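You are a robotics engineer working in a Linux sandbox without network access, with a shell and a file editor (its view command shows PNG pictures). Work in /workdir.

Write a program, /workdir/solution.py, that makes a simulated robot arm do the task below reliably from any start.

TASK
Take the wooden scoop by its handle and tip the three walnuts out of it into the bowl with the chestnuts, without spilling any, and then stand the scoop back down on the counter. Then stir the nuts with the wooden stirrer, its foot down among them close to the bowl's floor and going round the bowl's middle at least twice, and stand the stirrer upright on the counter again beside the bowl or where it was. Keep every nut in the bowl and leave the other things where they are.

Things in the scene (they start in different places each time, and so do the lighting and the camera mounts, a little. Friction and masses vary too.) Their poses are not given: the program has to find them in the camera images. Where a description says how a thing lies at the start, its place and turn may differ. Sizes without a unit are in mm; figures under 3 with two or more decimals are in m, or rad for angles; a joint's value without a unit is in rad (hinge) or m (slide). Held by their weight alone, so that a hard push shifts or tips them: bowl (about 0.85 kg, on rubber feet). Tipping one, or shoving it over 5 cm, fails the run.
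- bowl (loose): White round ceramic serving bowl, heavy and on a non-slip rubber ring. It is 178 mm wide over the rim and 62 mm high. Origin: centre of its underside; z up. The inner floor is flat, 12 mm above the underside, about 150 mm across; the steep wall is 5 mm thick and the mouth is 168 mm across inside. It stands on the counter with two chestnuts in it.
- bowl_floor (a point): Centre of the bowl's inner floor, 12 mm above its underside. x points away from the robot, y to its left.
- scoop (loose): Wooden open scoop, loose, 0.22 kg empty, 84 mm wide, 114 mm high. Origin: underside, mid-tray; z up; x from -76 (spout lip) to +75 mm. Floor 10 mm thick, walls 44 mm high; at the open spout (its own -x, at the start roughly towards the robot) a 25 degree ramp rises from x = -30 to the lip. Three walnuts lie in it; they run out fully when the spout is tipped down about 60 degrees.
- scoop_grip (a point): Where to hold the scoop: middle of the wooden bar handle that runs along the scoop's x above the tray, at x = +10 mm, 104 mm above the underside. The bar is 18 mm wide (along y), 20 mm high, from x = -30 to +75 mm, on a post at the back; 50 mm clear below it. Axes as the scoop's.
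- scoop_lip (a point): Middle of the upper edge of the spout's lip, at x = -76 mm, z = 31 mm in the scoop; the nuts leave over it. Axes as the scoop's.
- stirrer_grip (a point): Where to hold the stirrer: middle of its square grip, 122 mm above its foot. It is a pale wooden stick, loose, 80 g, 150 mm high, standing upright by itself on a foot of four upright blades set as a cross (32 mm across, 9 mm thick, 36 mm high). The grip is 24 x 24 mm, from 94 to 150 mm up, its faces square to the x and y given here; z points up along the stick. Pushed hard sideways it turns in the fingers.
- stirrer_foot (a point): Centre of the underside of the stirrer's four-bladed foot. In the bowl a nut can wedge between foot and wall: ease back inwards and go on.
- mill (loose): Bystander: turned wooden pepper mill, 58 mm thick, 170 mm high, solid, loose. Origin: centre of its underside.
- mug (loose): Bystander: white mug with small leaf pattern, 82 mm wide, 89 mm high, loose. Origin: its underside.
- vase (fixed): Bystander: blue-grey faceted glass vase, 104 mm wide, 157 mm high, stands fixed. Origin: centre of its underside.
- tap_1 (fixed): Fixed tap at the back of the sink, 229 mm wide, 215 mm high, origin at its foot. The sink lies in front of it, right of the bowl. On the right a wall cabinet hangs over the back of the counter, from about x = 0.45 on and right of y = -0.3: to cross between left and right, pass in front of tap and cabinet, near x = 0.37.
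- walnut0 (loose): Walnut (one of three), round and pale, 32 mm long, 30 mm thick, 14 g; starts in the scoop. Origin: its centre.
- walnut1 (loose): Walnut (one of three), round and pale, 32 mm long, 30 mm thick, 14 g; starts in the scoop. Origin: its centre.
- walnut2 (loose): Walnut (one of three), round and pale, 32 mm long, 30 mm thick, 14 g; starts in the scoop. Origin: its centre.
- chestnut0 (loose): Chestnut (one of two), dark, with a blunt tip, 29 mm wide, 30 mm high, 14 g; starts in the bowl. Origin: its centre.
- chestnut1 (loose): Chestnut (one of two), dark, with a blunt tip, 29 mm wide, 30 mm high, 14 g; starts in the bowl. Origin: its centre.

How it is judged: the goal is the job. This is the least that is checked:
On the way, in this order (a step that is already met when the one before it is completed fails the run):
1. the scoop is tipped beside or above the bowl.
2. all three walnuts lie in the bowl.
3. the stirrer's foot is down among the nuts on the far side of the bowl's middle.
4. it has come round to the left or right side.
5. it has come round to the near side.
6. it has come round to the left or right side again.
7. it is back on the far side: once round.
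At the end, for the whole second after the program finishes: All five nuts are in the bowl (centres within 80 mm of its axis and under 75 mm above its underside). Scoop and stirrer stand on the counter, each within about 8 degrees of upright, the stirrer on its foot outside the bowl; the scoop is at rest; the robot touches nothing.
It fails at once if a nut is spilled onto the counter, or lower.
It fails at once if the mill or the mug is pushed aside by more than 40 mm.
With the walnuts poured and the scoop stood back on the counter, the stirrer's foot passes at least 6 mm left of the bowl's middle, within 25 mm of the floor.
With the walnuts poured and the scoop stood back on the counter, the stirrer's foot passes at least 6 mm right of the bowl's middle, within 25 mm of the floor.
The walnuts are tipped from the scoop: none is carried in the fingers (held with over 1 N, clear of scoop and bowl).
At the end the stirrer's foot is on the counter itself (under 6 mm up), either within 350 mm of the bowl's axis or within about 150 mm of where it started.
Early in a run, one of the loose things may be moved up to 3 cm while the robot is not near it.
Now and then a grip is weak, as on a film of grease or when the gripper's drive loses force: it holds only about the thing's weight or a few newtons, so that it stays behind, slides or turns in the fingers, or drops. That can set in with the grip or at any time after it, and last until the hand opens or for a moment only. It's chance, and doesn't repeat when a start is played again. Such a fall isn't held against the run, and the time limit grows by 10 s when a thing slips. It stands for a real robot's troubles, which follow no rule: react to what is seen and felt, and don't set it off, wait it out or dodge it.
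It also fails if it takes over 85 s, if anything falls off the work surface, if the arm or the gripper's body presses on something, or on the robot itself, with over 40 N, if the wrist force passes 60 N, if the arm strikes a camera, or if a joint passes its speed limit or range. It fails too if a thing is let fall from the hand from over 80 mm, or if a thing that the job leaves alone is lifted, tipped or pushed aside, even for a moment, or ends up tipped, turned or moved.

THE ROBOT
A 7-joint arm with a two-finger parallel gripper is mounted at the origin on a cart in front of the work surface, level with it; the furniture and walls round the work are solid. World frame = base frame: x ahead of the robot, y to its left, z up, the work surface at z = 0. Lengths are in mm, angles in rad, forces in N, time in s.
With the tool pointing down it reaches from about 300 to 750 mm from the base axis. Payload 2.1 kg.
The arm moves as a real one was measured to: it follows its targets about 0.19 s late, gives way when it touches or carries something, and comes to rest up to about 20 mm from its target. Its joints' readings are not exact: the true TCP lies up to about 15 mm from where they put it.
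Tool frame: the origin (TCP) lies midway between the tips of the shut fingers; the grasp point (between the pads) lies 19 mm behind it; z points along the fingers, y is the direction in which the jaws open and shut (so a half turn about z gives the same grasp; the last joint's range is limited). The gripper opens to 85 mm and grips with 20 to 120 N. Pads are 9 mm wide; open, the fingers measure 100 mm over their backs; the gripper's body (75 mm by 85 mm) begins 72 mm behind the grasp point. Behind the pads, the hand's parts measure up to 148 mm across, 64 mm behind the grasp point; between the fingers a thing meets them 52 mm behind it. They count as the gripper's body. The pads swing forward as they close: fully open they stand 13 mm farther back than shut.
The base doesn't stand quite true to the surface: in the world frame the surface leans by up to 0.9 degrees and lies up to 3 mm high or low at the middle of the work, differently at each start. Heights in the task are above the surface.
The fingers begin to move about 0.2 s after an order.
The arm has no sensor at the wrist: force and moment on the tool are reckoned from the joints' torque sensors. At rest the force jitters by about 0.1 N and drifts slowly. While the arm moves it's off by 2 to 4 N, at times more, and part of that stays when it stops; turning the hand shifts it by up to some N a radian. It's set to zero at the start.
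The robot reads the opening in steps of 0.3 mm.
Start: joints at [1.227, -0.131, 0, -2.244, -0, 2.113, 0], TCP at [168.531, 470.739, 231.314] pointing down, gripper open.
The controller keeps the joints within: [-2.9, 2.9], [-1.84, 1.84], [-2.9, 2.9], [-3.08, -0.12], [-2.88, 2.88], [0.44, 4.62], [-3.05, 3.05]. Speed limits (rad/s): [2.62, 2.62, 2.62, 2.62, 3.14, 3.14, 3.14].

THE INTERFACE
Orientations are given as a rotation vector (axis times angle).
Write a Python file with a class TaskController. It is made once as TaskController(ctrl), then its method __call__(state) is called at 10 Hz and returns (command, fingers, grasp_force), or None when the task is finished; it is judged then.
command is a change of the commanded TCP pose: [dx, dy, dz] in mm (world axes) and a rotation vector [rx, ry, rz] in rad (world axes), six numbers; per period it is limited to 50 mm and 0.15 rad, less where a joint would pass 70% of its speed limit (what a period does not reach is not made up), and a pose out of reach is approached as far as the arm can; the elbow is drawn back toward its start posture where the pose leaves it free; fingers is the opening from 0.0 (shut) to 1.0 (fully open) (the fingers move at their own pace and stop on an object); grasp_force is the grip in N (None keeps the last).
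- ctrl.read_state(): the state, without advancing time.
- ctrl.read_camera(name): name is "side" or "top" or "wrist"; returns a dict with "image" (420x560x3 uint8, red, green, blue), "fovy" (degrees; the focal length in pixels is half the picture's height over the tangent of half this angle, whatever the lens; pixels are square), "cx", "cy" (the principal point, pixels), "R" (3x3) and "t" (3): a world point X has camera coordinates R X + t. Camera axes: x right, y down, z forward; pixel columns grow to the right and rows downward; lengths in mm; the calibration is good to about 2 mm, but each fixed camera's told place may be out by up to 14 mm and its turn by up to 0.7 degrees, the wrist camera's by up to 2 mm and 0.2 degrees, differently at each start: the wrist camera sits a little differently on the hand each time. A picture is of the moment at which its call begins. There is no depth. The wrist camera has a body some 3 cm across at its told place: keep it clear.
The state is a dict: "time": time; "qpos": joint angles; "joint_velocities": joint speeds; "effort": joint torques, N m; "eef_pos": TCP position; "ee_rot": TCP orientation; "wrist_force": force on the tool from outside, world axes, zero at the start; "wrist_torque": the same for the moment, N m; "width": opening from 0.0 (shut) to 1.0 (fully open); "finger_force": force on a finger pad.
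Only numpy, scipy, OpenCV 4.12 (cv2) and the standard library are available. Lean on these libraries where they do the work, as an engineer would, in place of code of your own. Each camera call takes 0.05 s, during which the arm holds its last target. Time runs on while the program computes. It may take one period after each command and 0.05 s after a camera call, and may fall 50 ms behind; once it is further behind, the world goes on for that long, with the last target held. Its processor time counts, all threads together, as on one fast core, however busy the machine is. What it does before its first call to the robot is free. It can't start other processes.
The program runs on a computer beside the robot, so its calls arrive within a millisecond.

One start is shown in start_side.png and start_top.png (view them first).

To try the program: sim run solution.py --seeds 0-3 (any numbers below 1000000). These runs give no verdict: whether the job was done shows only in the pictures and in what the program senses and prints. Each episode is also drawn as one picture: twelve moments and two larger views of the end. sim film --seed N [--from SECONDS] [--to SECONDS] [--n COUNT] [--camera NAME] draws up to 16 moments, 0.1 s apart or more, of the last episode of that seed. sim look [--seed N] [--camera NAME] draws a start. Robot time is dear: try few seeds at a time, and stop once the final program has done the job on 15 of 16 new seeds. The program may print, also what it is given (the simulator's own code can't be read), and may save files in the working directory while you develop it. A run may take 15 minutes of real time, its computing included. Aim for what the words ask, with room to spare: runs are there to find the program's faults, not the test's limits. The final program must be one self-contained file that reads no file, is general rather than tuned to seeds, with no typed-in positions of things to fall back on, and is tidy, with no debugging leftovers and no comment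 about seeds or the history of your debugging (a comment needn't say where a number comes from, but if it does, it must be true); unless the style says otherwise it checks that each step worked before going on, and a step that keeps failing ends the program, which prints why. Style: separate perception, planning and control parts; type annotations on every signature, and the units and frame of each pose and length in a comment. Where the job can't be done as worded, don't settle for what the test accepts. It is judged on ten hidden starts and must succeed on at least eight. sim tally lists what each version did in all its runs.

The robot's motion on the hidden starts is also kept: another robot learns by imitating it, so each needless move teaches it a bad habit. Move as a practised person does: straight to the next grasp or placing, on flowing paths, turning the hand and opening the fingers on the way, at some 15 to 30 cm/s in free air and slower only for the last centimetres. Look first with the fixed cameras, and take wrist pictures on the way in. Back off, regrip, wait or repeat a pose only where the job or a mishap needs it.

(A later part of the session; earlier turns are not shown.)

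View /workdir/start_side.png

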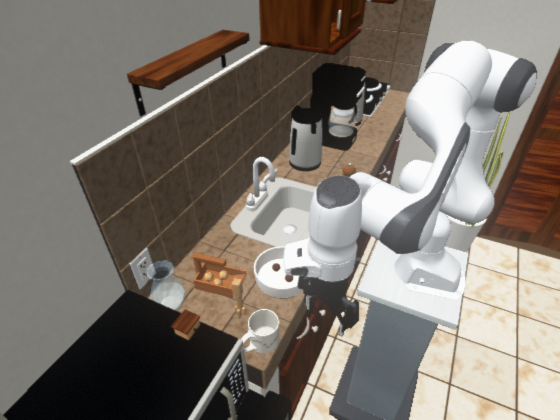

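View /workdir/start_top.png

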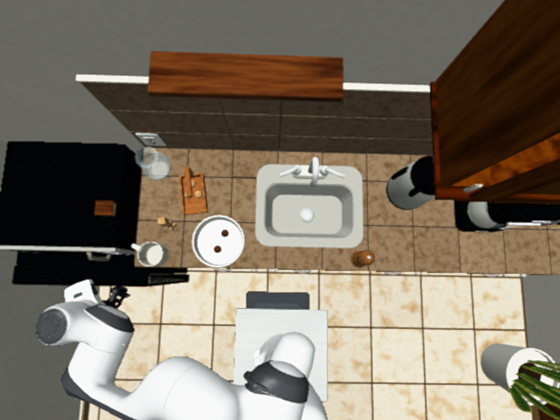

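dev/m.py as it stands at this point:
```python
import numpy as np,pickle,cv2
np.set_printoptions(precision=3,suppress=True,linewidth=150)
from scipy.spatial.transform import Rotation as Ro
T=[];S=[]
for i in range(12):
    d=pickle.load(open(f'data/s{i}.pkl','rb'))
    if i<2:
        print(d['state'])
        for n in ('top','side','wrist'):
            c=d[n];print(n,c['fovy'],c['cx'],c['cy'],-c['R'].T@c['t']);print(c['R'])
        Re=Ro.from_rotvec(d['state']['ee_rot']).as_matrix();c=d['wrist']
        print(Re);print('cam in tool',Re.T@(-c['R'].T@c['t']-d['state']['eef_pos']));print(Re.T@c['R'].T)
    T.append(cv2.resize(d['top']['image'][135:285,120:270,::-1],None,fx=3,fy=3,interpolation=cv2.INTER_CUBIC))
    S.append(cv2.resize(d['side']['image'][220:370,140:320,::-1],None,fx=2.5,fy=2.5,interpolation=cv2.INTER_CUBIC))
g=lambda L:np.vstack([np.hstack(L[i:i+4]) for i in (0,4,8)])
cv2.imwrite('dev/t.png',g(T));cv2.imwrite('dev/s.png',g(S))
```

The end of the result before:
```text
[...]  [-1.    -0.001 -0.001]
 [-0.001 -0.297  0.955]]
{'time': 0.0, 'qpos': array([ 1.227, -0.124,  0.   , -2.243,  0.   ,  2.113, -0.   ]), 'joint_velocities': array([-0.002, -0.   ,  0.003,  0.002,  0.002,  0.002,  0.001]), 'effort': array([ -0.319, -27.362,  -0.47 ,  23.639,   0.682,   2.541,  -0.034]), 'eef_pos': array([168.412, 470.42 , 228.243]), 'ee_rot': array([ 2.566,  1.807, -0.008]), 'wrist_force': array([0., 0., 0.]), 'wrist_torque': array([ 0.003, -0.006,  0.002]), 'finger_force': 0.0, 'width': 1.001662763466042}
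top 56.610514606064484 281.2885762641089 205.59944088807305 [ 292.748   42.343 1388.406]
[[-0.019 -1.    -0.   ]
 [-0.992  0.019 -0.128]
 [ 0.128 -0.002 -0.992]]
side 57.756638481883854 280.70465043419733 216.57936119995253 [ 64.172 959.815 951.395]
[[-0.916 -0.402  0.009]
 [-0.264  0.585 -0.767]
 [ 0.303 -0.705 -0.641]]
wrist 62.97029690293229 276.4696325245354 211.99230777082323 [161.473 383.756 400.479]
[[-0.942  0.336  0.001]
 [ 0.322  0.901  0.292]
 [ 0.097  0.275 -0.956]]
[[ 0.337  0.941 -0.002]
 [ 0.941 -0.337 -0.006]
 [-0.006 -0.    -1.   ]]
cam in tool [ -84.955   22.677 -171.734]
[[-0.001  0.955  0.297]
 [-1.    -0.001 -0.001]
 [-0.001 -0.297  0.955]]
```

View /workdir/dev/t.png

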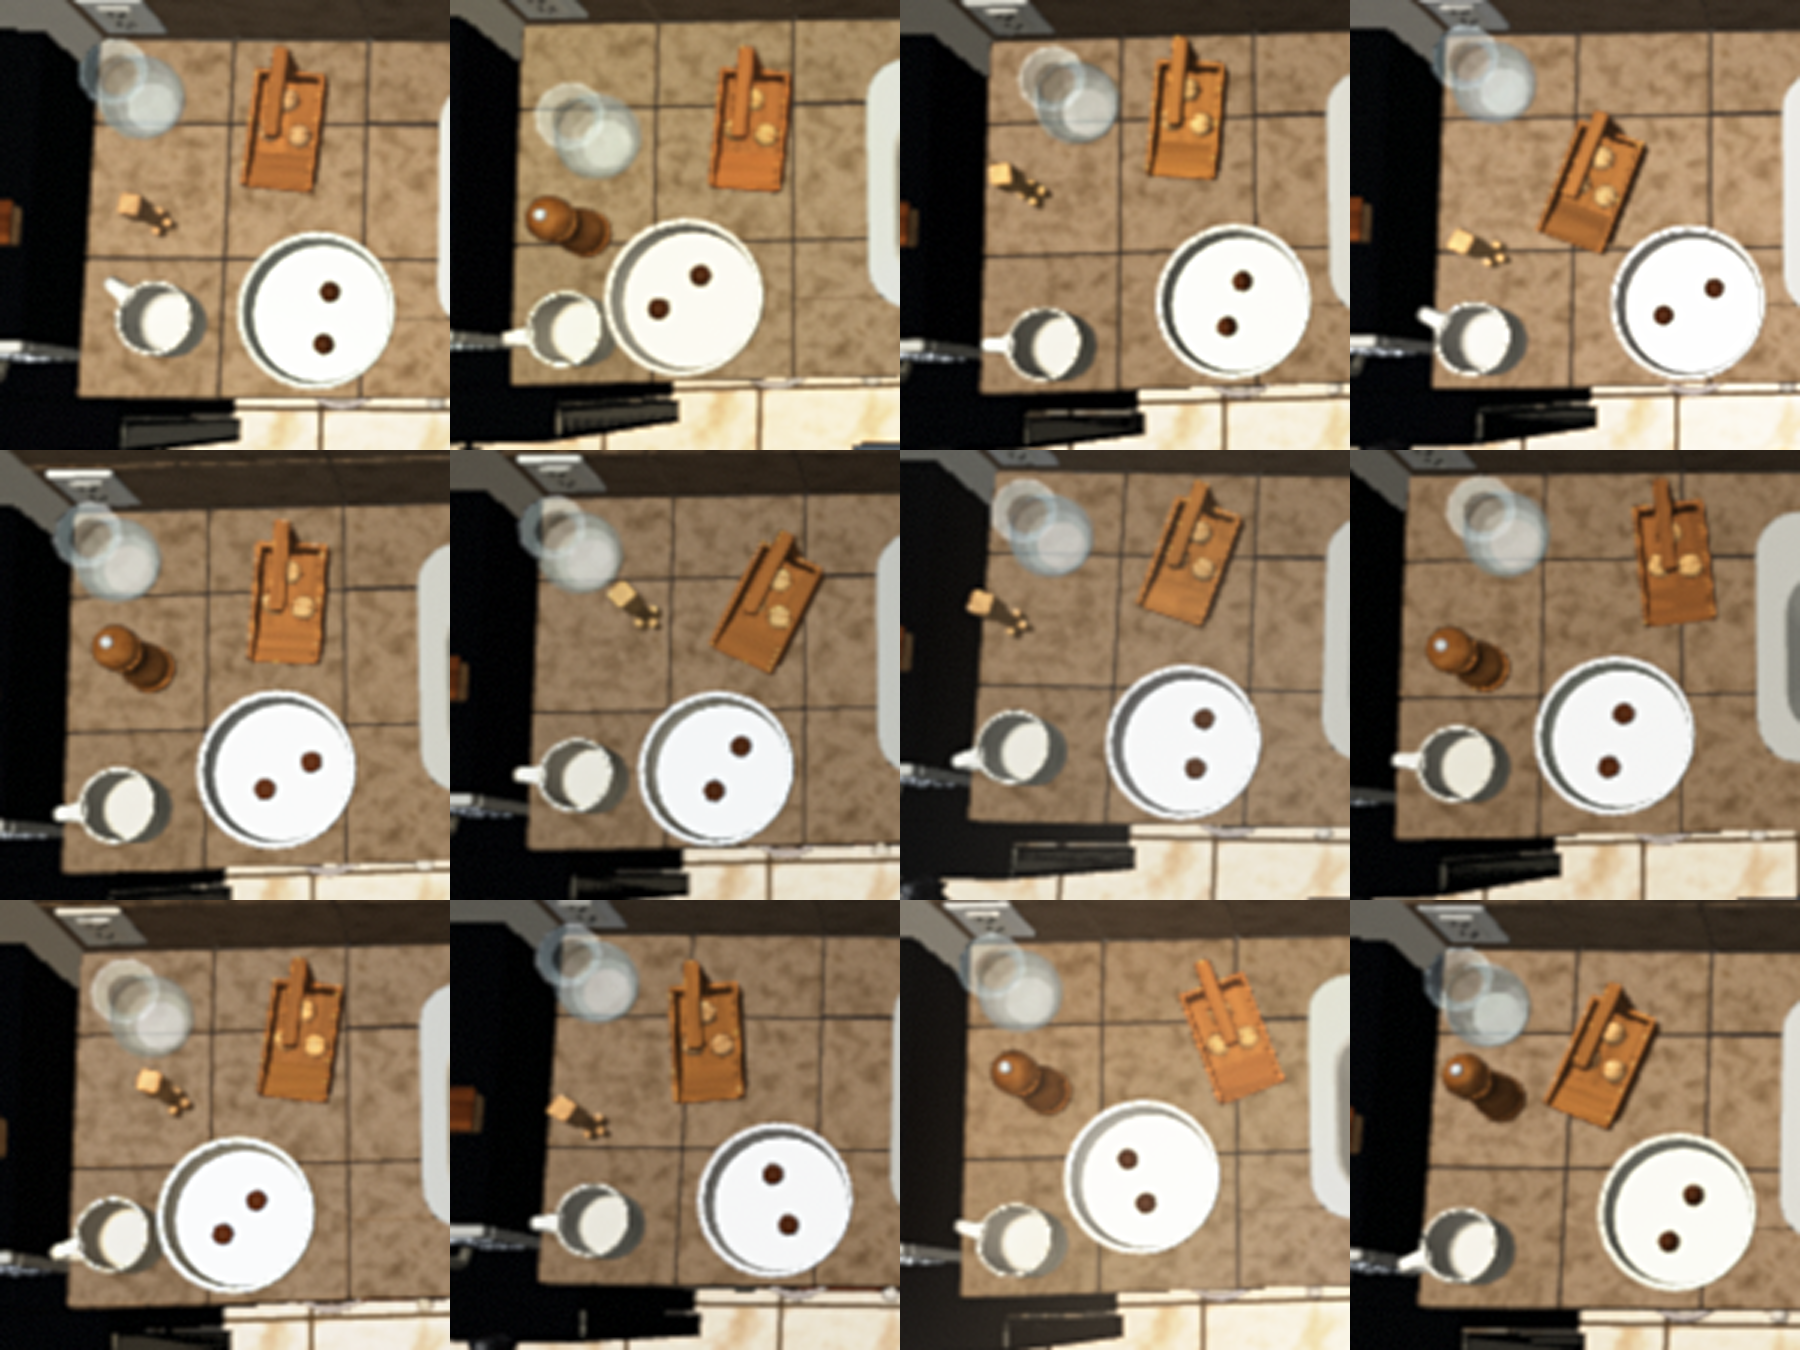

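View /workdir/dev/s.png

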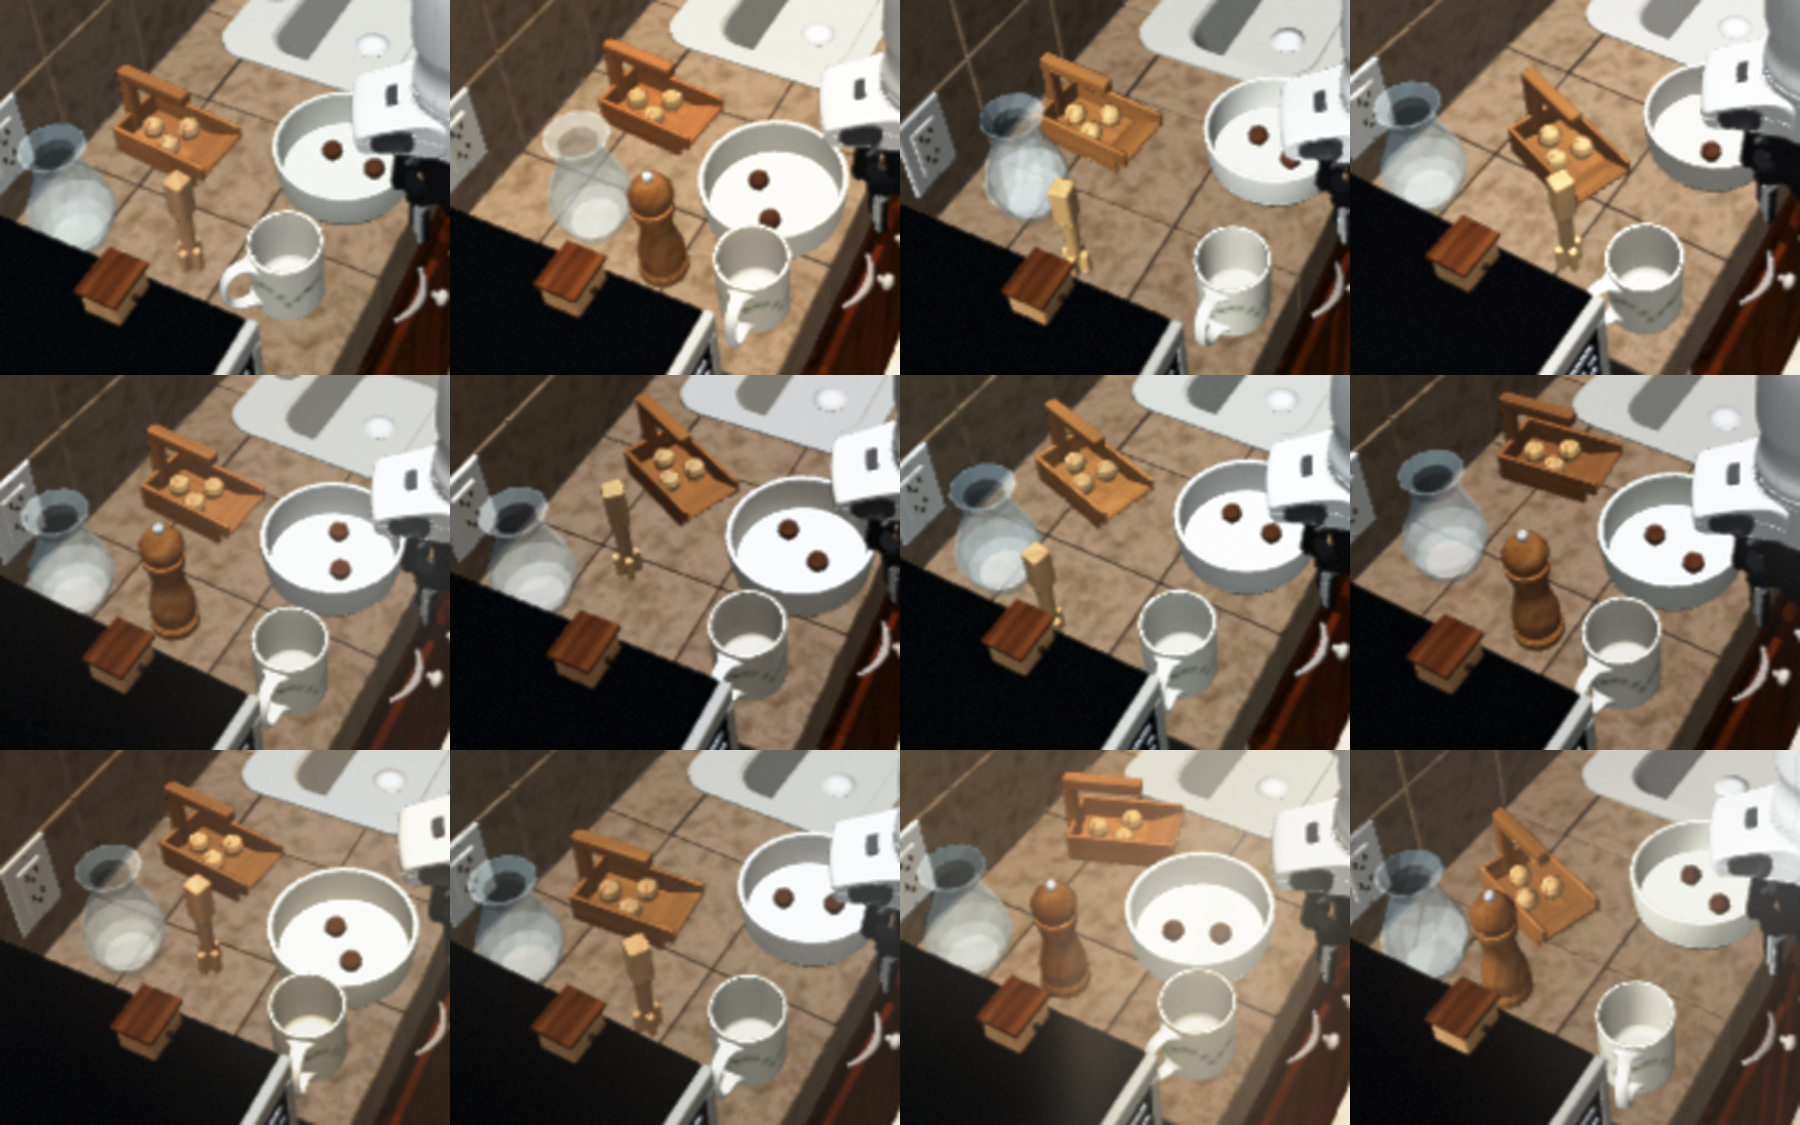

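```bash
cd /workdir; cat > dev/m2.py <<'E'
import numpy as np,pickle,cv2
T=[]
def proj(c,X):
    f=210/np.tan(np.radians(c['fovy'])/2);P=X@c['R'].T+c['t'];return P[...,:2]/P[...,2:]*f+[c['cx'],c['cy']]
for i in (0,1,4,7,10,11):
    c=pickle.load(open(f'data/s{i}.pkl','rb'))['top']
    xs=np.arange(800,200,-1.5);ys=np.arange(750,-600,-1.5)
    X=np.stack([*np.meshgrid(xs,ys,indexing='ij'),np.zeros((len(xs),len(ys)))],-1)
    uv=proj(c,X).astype('f4');im=cv2.remap(c['image'][...,::-1].copy(),uv[...,0],uv[...,1],cv2.INTER_CUBIC)
    for x in range(300,800,100): cv2.line(im,(0,int((800-x)/1.5)),(2000,int((800-x)/1.5)),(0,255,0),1);cv2.putText(im,str(x),(0,int((800-x)/1.5)),0,.4,(0,255,255))
    for y in range(-500,750,100): cv2.line(im,(int((750-y)/1.5),0),(int((750-y)/1.5),2000),(0,255,0),1);cv2.putText(im,str(y),(int((750-y)/1.5),12),0,.4,(0,255,255))
    T.append(im)
cv2.imwrite('dev/t.png',np.vstack([np.hstack(T[i:i+2]) for i in (0,2,4)]))
S=[]
for i in (1,4,7,10,11,0):
    d=pickle.load(open(f'data/s{i}.pkl','rb'))
    S.append(np.hstack([cv2.resize(d['side']['image'][100:250,260:410,::-1],None,fx=3,fy=3,interpolation=cv2.INTER_CUBIC),cv2.resize(d['top']['image'][150:300,300:450,::-1],None,fx=3,fy=3,interpolation=cv2.INTER_CUBIC)]))
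cv2.imwrite('dev/s.png',np.vstack([np.hstack(S[i:i+2]) for i in (0,2,4)]))
E
python3 dev/m2.py
```

View /workdir/dev/t.png

View /workdir/dev/s.png

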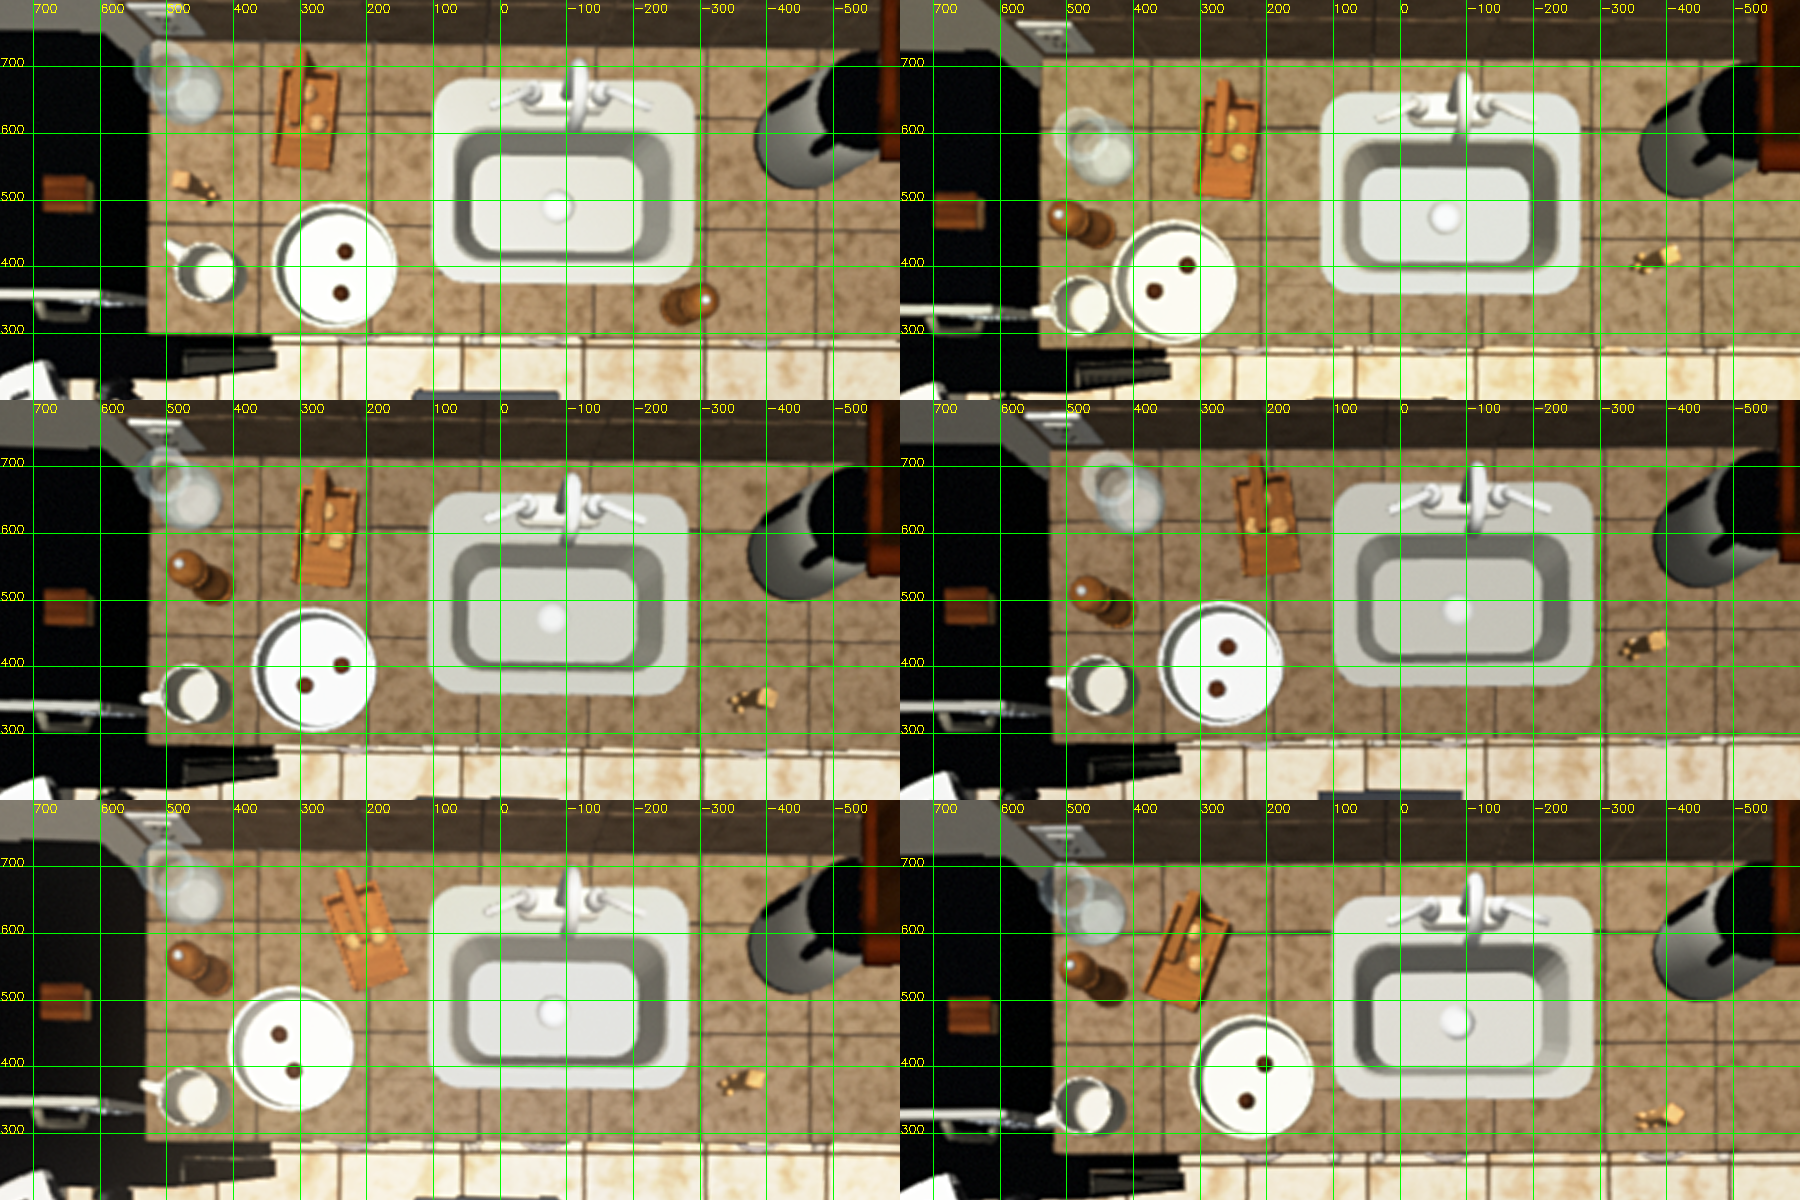

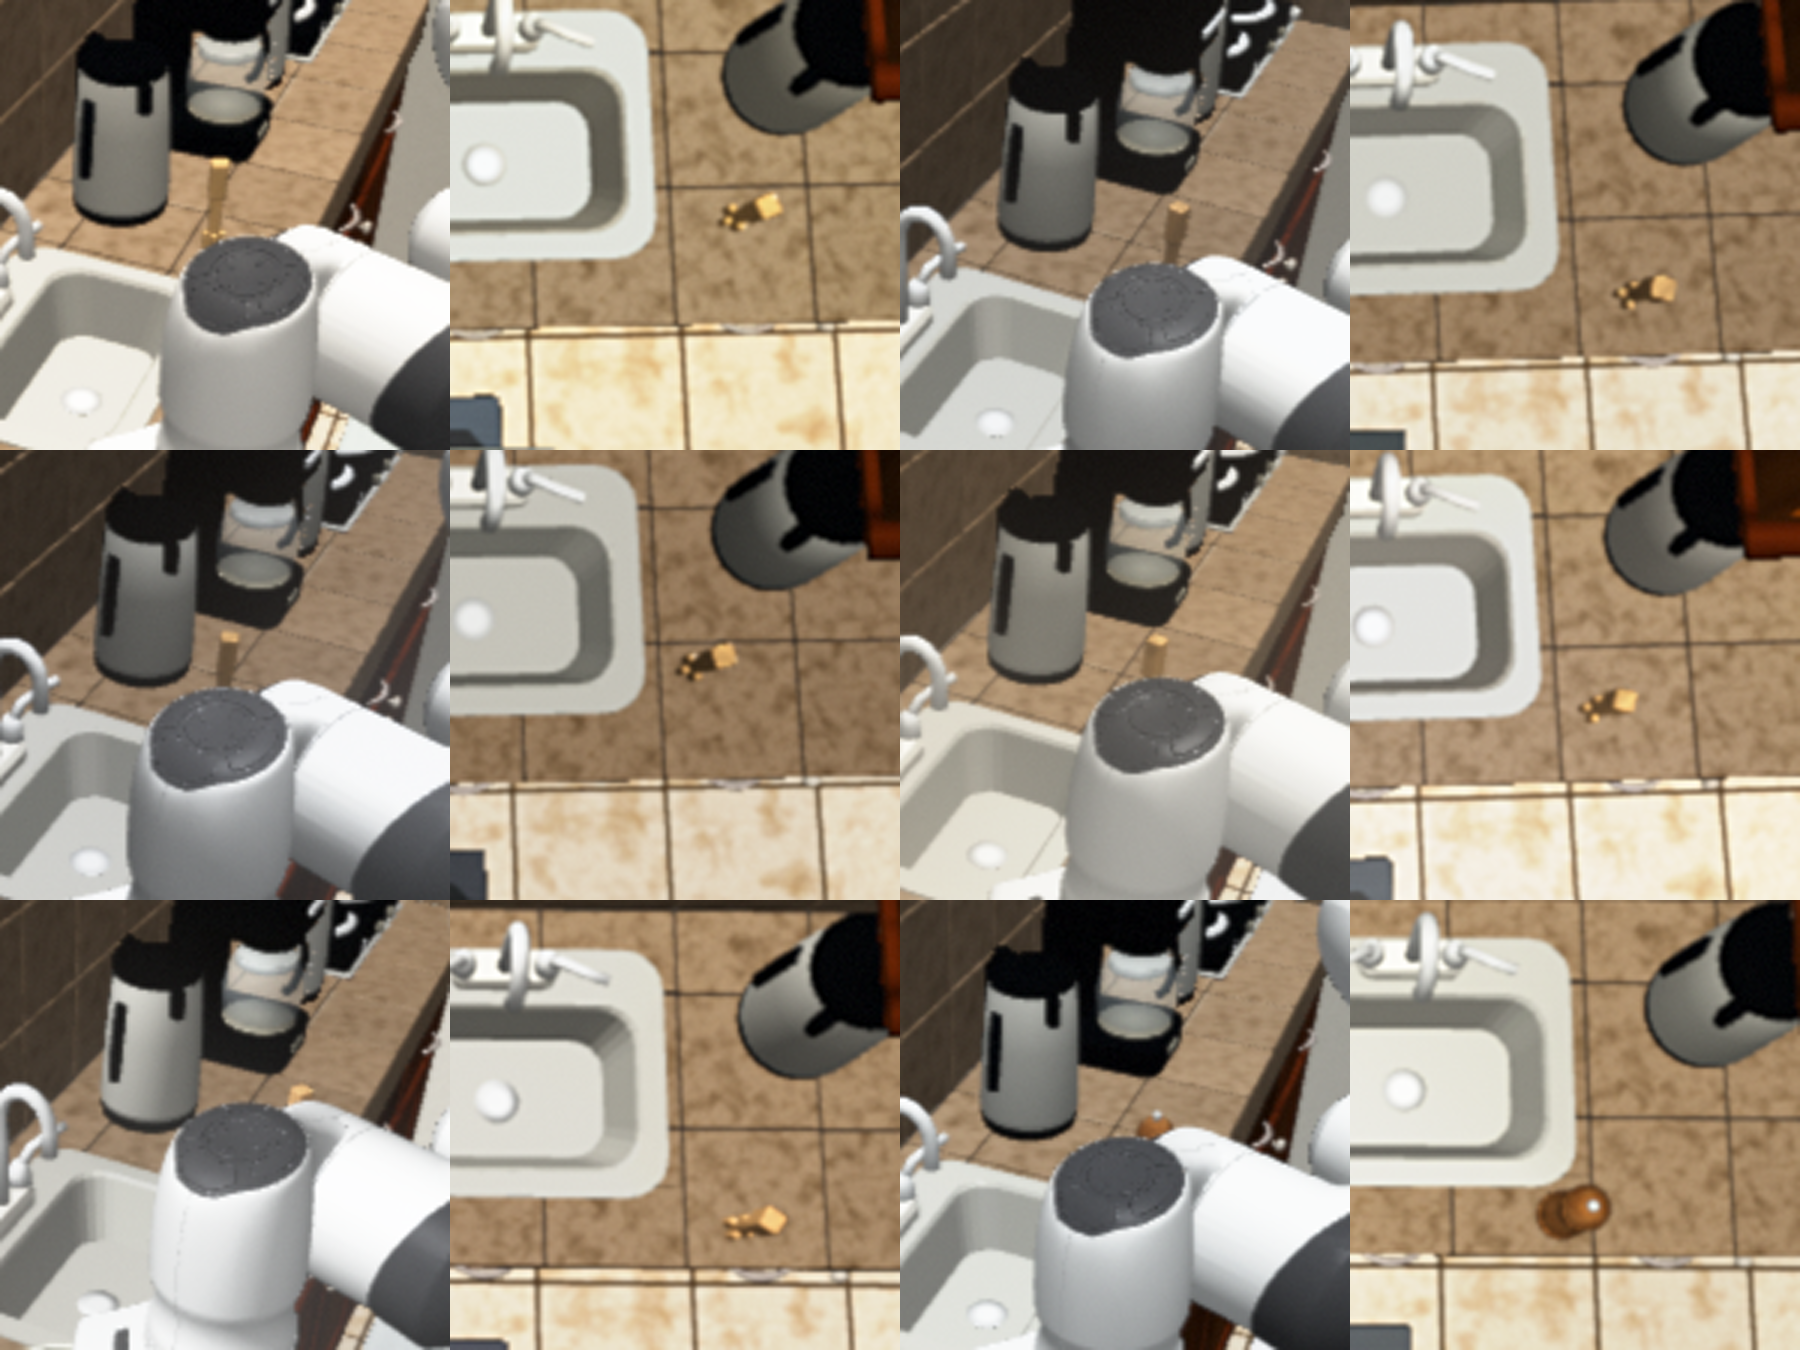

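```bash
cd /workdir; cat > dev/kin.py <<'E'
import numpy as np
from scipy.spatial.transform import Rotation as Ro
DH=[(0,333,0),(0,0,-np.pi/2),(0,316,np.pi/2),(82.5,0,np.pi/2),(-82.5,384,-np.pi/2),(0,0,np.pi/2),(88,0,np.pi/2)]
def frames(q,tool=107+155.):
    T=np.eye(4);F=[]
    for (a,d,al),t in zip(DH,q):
        ca,sa,c,s=np.cos(al),np.sin(al),np.cos(t),np.sin(t)
        T=T@np.array([[c,-s,0,a],[s*ca,c*ca,-sa,-d*sa],[s*sa,c*sa,ca,d*ca],[0,0,0,1]]);F.append(T)
    E=np.eye(4);E[2,3]=tool;F.append(T@E);return F
def proj(c,X):
    f=210/np.tan(np.radians(c['fovy'])/2);P=X@c['R'].T+c['t'];return P[...,:2]/P[...,2:]*f+[c['cx'],c['cy']]
def ray(c,uv):
    f=210/np.tan(np.radians(c['fovy'])/2);d=c['R'].T@np.array([(uv[0]-c['cx'])/f,(uv[1]-c['cy'])/f,1]);return -c['R'].T@c['t'],d/np.linalg.norm(d)
def tri(obs):
    A=0;b=0
    for c,uv in obs:
        o,d=ray(c,uv);M=np.eye(3)-np.outer(d,d);A=A+M;b=b+M@o
    return np.linalg.solve(A,b)
E
cat > dev/m3.py <<'E'
import pickle,cv2,sys;sys.path.insert(0,'dev')
from kin import *
np.set_printoptions(precision=3,suppress=True,linewidth=150)
d=pickle.load(open('data/s0.pkl','rb'));st=d['state']
F=frames(st['qpos'],0)[-1];print(F,np.linalg.inv(F)@np.r_[st['eef_pos'],1]);print(F[:3,:3].T@Ro.from_rotvec(st['ee_rot']).as_matrix())
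cv2.imwrite('dev/t.png',np.vstack([cv2.resize(d[n]['image'][...,::-1],None,fx=2,fy=2,interpolation=cv2.INTER_CUBIC) for n in('top','side')]))
E
python3 dev/m3.py
```

View /workdir/dev/t.png

```text
[[  0.337   0.941  -0.002 169.003]
 [  0.941  -0.337  -0.006 472.084]
 [ -0.006   0.     -1.    526.695]
 [  0.      0.      0.      1.   ]] [  0.     -0.    298.426   1.   ]
[[ 1. -0.  0.]
 [ 0.  1. -0.]
 [-0.  0.  1.]]
```

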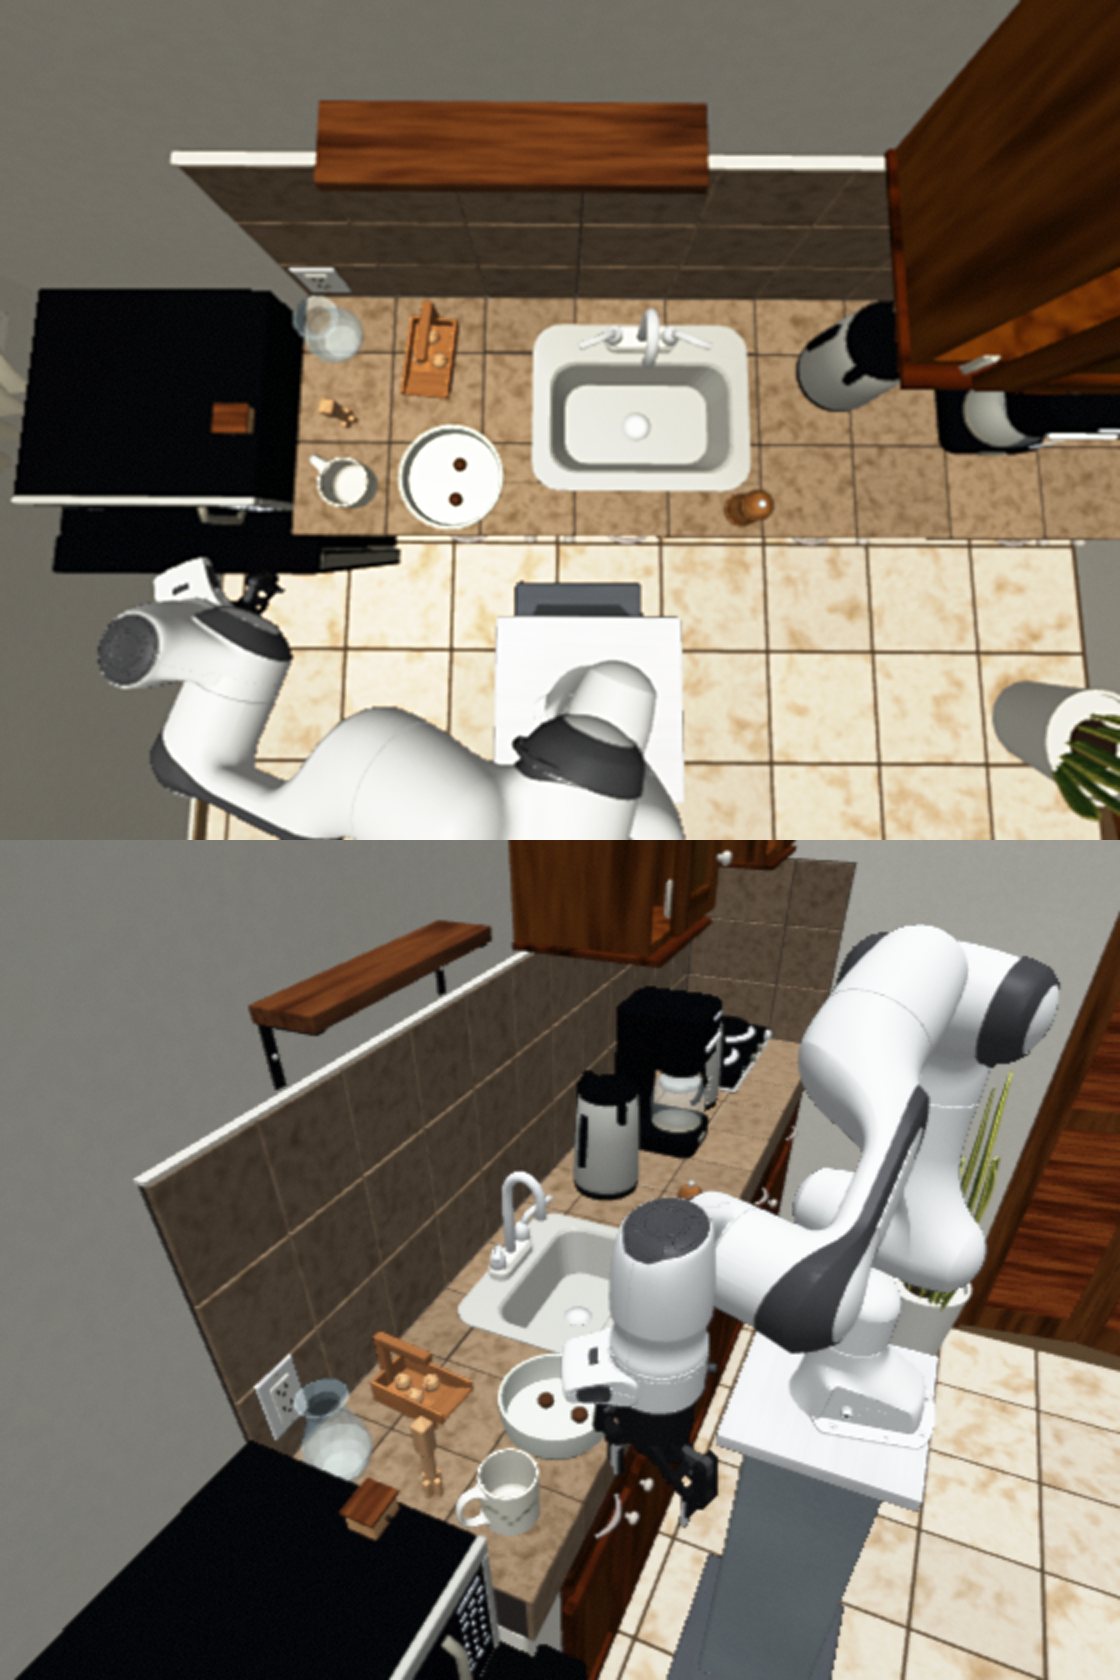

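```bash
cd /workdir; cat > dev/m4.py <<'E'
import pickle,cv2,sys;sys.path.insert(0,'dev')
from kin import *
np.set_printoptions(precision=2,suppress=True,linewidth=150)
d=pickle.load(open('data/s0.pkl','rb'));st=d['state']
for n,a,b in [('shelf',(316,186),(322,1022)),('mw back',(268,290),(248,1442)),('mw front',(255,498),(485,1540)),('cab',(902,386),(662,965)),('wall',(172,160),(140,1182)),('box',(248,403),(398,1492)),('stir',(327,407),(423,1424)),('counter',(293,535),(535,1598))]:
    print(n,tri([(d['top'],np.array(a)/2),(d['side'],(np.array(b)-[0,840])/2)]))
q0=st['qpos'].copy()
lo=np.array([-2.9,-1.84,-2.9,-3.08,-2.88,.44,-3.05]);hi=np.array([2.9,1.84,2.9,-.12,2.88,4.62,3.05])
def ik(q,p,R,n=30):
    for _ in range(n):
        F=frames(q,298.4);E=F[-1]
        J=np.array([np.r_[np.cross(f[:3,2],E[:3,3]-f[:3,3])/1000,f[:3,2]] for f in F[:7]]).T
        e=np.r_[(p-E[:3,3])/1000,Ro.from_matrix(R@E[:3,:3].T).as_rotvec()]
        Ji=np.linalg.pinv(J);dq=Ji@e+.1*(np.eye(7)-Ji@J)@(q0-q)
        q=np.clip(q+dq*min(1,.2/abs(dq).max()),lo,hi)
    return q,np.linalg.norm(e[:3])*1000
D=np.diag([1,-1,-1.])
for bowl in [(400,270),(380,210),(380,340)]:
  for psi in (30,0,-20,-40,-90):
    q,_=ik(q0,np.array([600,270,200.]),D,60)
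    for al in np.arange(0,71,10):
        Rs=(Ro.from_euler('z',psi,degrees=True)*Ro.from_euler('y',-al,degrees=True)).as_matrix()
        lip=np.r_[bowl,70]+Ro.from_euler('z',psi,degrees=True).apply([25,0,0])
        p=lip+Rs@[86,0,73-19];q,e=ik(q,p,Rs@D)
    F=frames(q,298.4)
    print(bowl,psi,q,round(e,1),'elbow',F[3][:3,3].round(),'wrist',F[5][:3,3].round())
E
python3 dev/m4.py
```

```text
shelf [650.78 298.92 614.01]
mw back [704.06 545.28 116.18]
mw front [344.63 543.81 121.48]
cab [ 457.32 -353.44  507.  ]
wall [742.89 517.49 502.86]
box [481.76 546.28 146.08]
stir [497.7  431.26 130.41]
counter [288.97 524.57  -5.68]
(400, 270) 30 [ 1.67 -0.91 -1.48 -3.   -2.88  2.25  2.13] 22.3 elbow [ 107. -234.  534.] wrist [210.  75. 315.]
(400, 270) 0 [ 1.14 -0.14 -0.14 -2.84 -1.95  2.11  2.7 ] 0.0 elbow [ 26.  28. 657.] wrist [150. 232. 346.]
(400, 270) -20 [ 1.2   0.05 -0.07 -2.61 -1.48  1.93  2.63] 0.0 elbow [ 41.  88. 645.] wrist [150. 315. 343.]
(400, 270) -40 [ 1.39  0.25 -0.25 -2.33 -1.12  1.77  2.57] 0.0 elbow [ 48. 150. 619.] wrist [177. 395. 341.]
(400, 270) -90 [ 1.55  0.92 -0.78 -1.51 -0.23  1.31  2.32] 0.0 elbow [ 64. 285. 478.] wrist [335. 526. 327.]
(380, 210) 30 [ 0.75  0.53 -0.26 -3.08 -0.04  4.62  0.12] 62.6 elbow [181. 140. 566.] wrist [125.  50. 187.]
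(380, 210) 0 [ 1.15 -0.33 -0.24 -3.03 -2.04  2.09  2.69] 0.0 elbow [  7. -32. 658.] wrist [130. 172. 346.]
(380, 210) -20 [ 1.11 -0.1  -0.01 -2.8  -1.52  1.94  2.67] 0.0 elbow [ 23.  44. 656.] wrist [131. 258. 345.]
(380, 210) -40 [ 1.26  0.11 -0.13 -2.53 -1.17  1.77  2.64] 0.0 elbow [ 46. 106. 639.] wrist [161. 338. 344.]
(380, 210) -90 [ 1.61  0.74 -0.8  -1.81 -0.31  1.44  2.39] 0.0 elbow [ 48. 259. 526.] wrist [320. 465. 332.]
(380, 340) 30 [ 1.96 -0.55 -1.28 -2.92 -2.73  2.14  2.46] 0.0 elbow [ 128. -105.  614.] wrist [188. 165. 335.]
(380, 340) 0 [ 1.19 -0.01 -0.03 -2.69 -1.78  2.06  2.65] 0.0 elbow [ 32.  72. 650.] wrist [130. 299. 344.]
(380, 340) -20 [ 1.35  0.18 -0.1  -2.43 -1.36  1.87  2.58] 0.0 elbow [ 38. 131. 630.] wrist [128. 382. 341.]
(380, 340) -40 [ 1.58  0.4  -0.36 -2.13 -0.98  1.73  2.5 ] 0.0 elbow [ 27. 193. 595.] wrist [153. 462. 337.]
(380, 340) -90 [ 1.49  1.06 -0.72 -1.18 -0.18  1.12  2.32] 0.0 elbow [ 78. 301. 432.] wrist [315. 596. 328.]
```

```bash
cd /workdir; cat > dev/m5.py <<'E'
import pickle,cv2,sys;sys.path.insert(0,'dev')
from kin import *
rows=[]
for i in (0,1,6,10,11):
    im=pickle.load(open(f'data/s{i}.pkl','rb'))['top']['image'][140:285,125:430]
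    f=cv2.GaussianBlur(im.astype('f4'),(0,0),.7)+4
    L=np.log(f)
    a=L[...,0]-L[...,2];b=L[...,0]-L[...,1]
    sh=lambda v,lo,hi:cv2.cvtColor(np.clip((v-lo)/(hi-lo)*255,0,255).astype('u1'),cv2.COLOR_GRAY2BGR)
    rows.append(cv2.resize(np.hstack([im[...,::-1],sh(a,0,1.5),sh(f[...,0]-f[...,2],0,160)]),None,fx=2,fy=2))
    print(i,np.median(a),np.median(im.reshape(-1,3),0))
cv2.imwrite('dev/t.png',np.vstack(rows))
E
python3 dev/m5.py
```

View /workdir/dev/t.png

```text
0 0.3705845 [173. 142. 106.]
1 0.3190503 [172. 145. 107.]
6 0.26472807 [153. 127. 100.]
10 0.3132534 [176. 146. 114.]
11 0.44056416 [165. 134. 101.]
```

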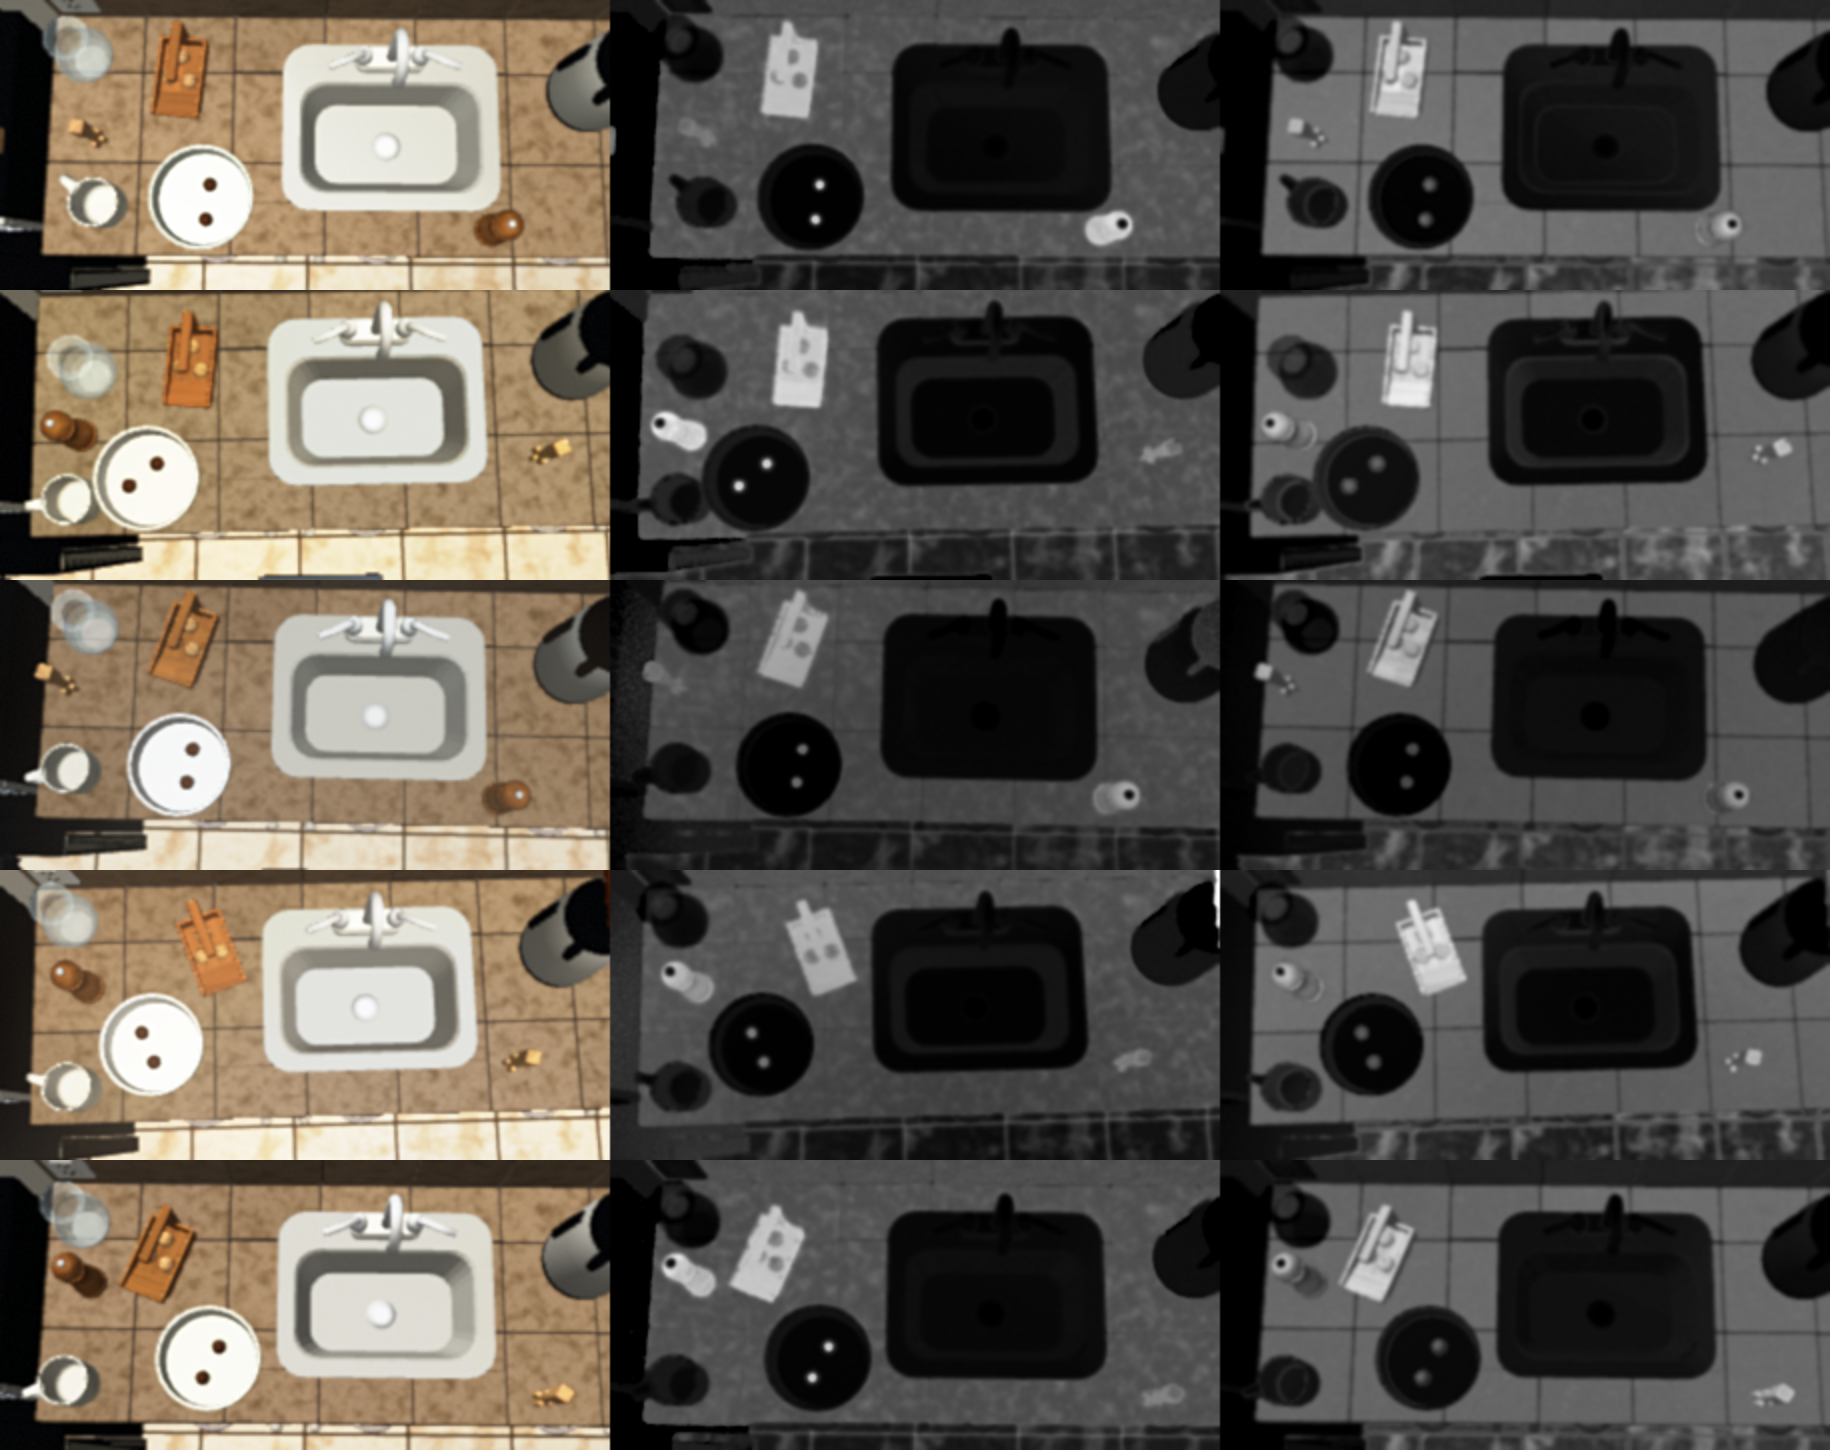

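```bash
cd /workdir; cat > dev/top.py <<'E'
import numpy as np,cv2
def proj(c,X):
    f=210/np.tan(np.radians(c['fovy'])/2);P=X@c['R'].T+c['t'];return P[...,:2]/P[...,2:]*f+[c['cx'],c['cy']]
XS=np.arange(290,730,2.5);YS=np.arange(-520,530,2.5)
def rect(c,img,z):
    X=np.stack([*np.meshgrid(XS,YS,indexing='ij'),np.full((len(XS),len(YS)),z)],-1)
    uv=proj(c,X).astype('f4');return cv2.remap(img,uv[...,0],uv[...,1],cv2.INTER_LINEAR)
def at(ij): return np.array([XS[0]+2.5*ij[0],YS[0]+2.5*ij[1]])
def survey(c):
    f=cv2.GaussianBlur(c['image'].astype('f4'),(0,0),.7)+4
    red=np.log(f[...,0]/f[...,2])
    r=rect(c,red,30);base=np.percentile(r,60)
    hi=np.percentile(r,99)
    m=(r>(base+hi)/2).astype('u1')
    m=cv2.morphologyEx(m,cv2.MORPH_CLOSE,np.ones((5,5)))
    n,lab,st,_=cv2.connectedComponentsWithStats(m);k=1+st[1:,4].argmax()
    cs,_=cv2.findContours((lab==k).astype('u1'),cv2.RETR_EXTERNAL,cv2.CHAIN_APPROX_NONE)
    m=np.zeros_like(m);cv2.drawContours(m,cs,0,1,-1)
    m=cv2.morphologyEx(m,cv2.MORPH_OPEN,cv2.getStructuringElement(cv2.MORPH_ELLIPSE,(15,15)))
    (ci,cj),(w,h),a=cv2.minAreaRect(np.argwhere(m).astype('f4'))
    a=a if w>h else a+90;a=(a+90)%180-90
    scoop=np.r_[at((ci,cj)),np.radians(a)]
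    w_=rect(c,f.min(2),62);rr=np.hypot(*np.mgrid[-44:45,-44:45])*2.5
    K=(rr<86)/(rr<86).sum()-((rr>92)&(rr<108))/((rr>92)&(rr<108)).sum()
    s=cv2.filter2D(w_,-1,K.astype('f4'));bowl=at(np.unravel_index(s.argmax(),s.shape))
    y=cv2.blur(rect(c,f[...,1]-f[...,2],150),(7,7))
    near=cv2.dilate((rect(c,red,150)>base+.7*(hi-base)).astype('u1'),np.ones((15,15)))
    y0=np.median(y);y[near>0]=0
    y[XS<305]=0
    ij=np.unravel_index(y.argmax(),y.shape);b=y.max();y2=y.copy();y2[max(0,ij[0]-30):ij[0]+30,max(0,ij[1]-30):ij[1]+30]=0
    return scoop,bowl,at(ij),(base,hi,w*2.5,h*2.5,s.max(),y0,b,y2.max())
if __name__=='__main__':
    import pickle
    np.set_printoptions(precision=2,suppress=True,linewidth=170)
    for i in range(12):
        a=survey(pickle.load(open(f'data/s{i}.pkl','rb'))['top']);print(i,*a[:3],np.array(a[3]))
E
python3 dev/top.py
```

```text
0 [621.02 286.76  -0.11] [397.5 240. ] [505.  432.5] [  0.48   1.13  89.69 156.18 109.19  24.91  62.17  40.86]
1 [577.01 254.59  -0.09] [377.5 325. ] [ 405.  -357.5] [  0.47   1.22  88.27 154.82  92.47  23.11  80.78  43.27]
2 [629.95 275.67  -0.09] [397.5 215. ] [537.5 462.5] [  0.47   1.18  89.37 158.13 113.92  24.2   74.47  36.89]
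3 [529.59 317.35  -0.35] [382.5 200. ] [442.5 435. ] [  0.46   1.1   89.2  156.66 104.8   18.91  69.47  38.51]
4 [593.28 258.14  -0.07] [392.5 270. ] [ 347.5 -352.5] [  0.46   1.11  86.52 152.48 127.31  16.88  61.98  33.74]
5 [580.   228.75  -0.46] [380.  287.5] [567.5 375. ] [  0.44   1.14  89.44 157.64 114.48  15.93  60.65  29.45]
6 [608.91 263.44  -0.31] [382.5 255. ] [522.5 472.5] [  0.42   0.96  89.46 157.97 108.72  16.3   58.8   30.23]
7 [608.06 197.91   0.09] [400. 260.] [ 422.5 -342.5] [  0.48   1.17 150.51  86.75 127.34  17.86  64.12  31.81]
8 [605.47 235.18  -0.13] [390.  307.5] [530.  387.5] [  0.43   1.17  87.82 157.16 122.05  18.12  64.64  30.74]
9 [598.49 331.73   0.09] [400.  237.5] [490. 465.] [  0.45   1.18 155.15  87.11 126.83  18.7   59.81  30.22]
10 [593.5  200.75   0.32] [420.  302.5] [ 372.5 -340. ] [  0.44   1.01 154.16  86.17 113.85  21.9   70.83  40.26]
11 [563.32 312.54  -0.37] [382.5 215. ] [ 320. -360.] [  0.47   1.15  91.08 155.57 100.57  14.92  70.13  37.29]
```

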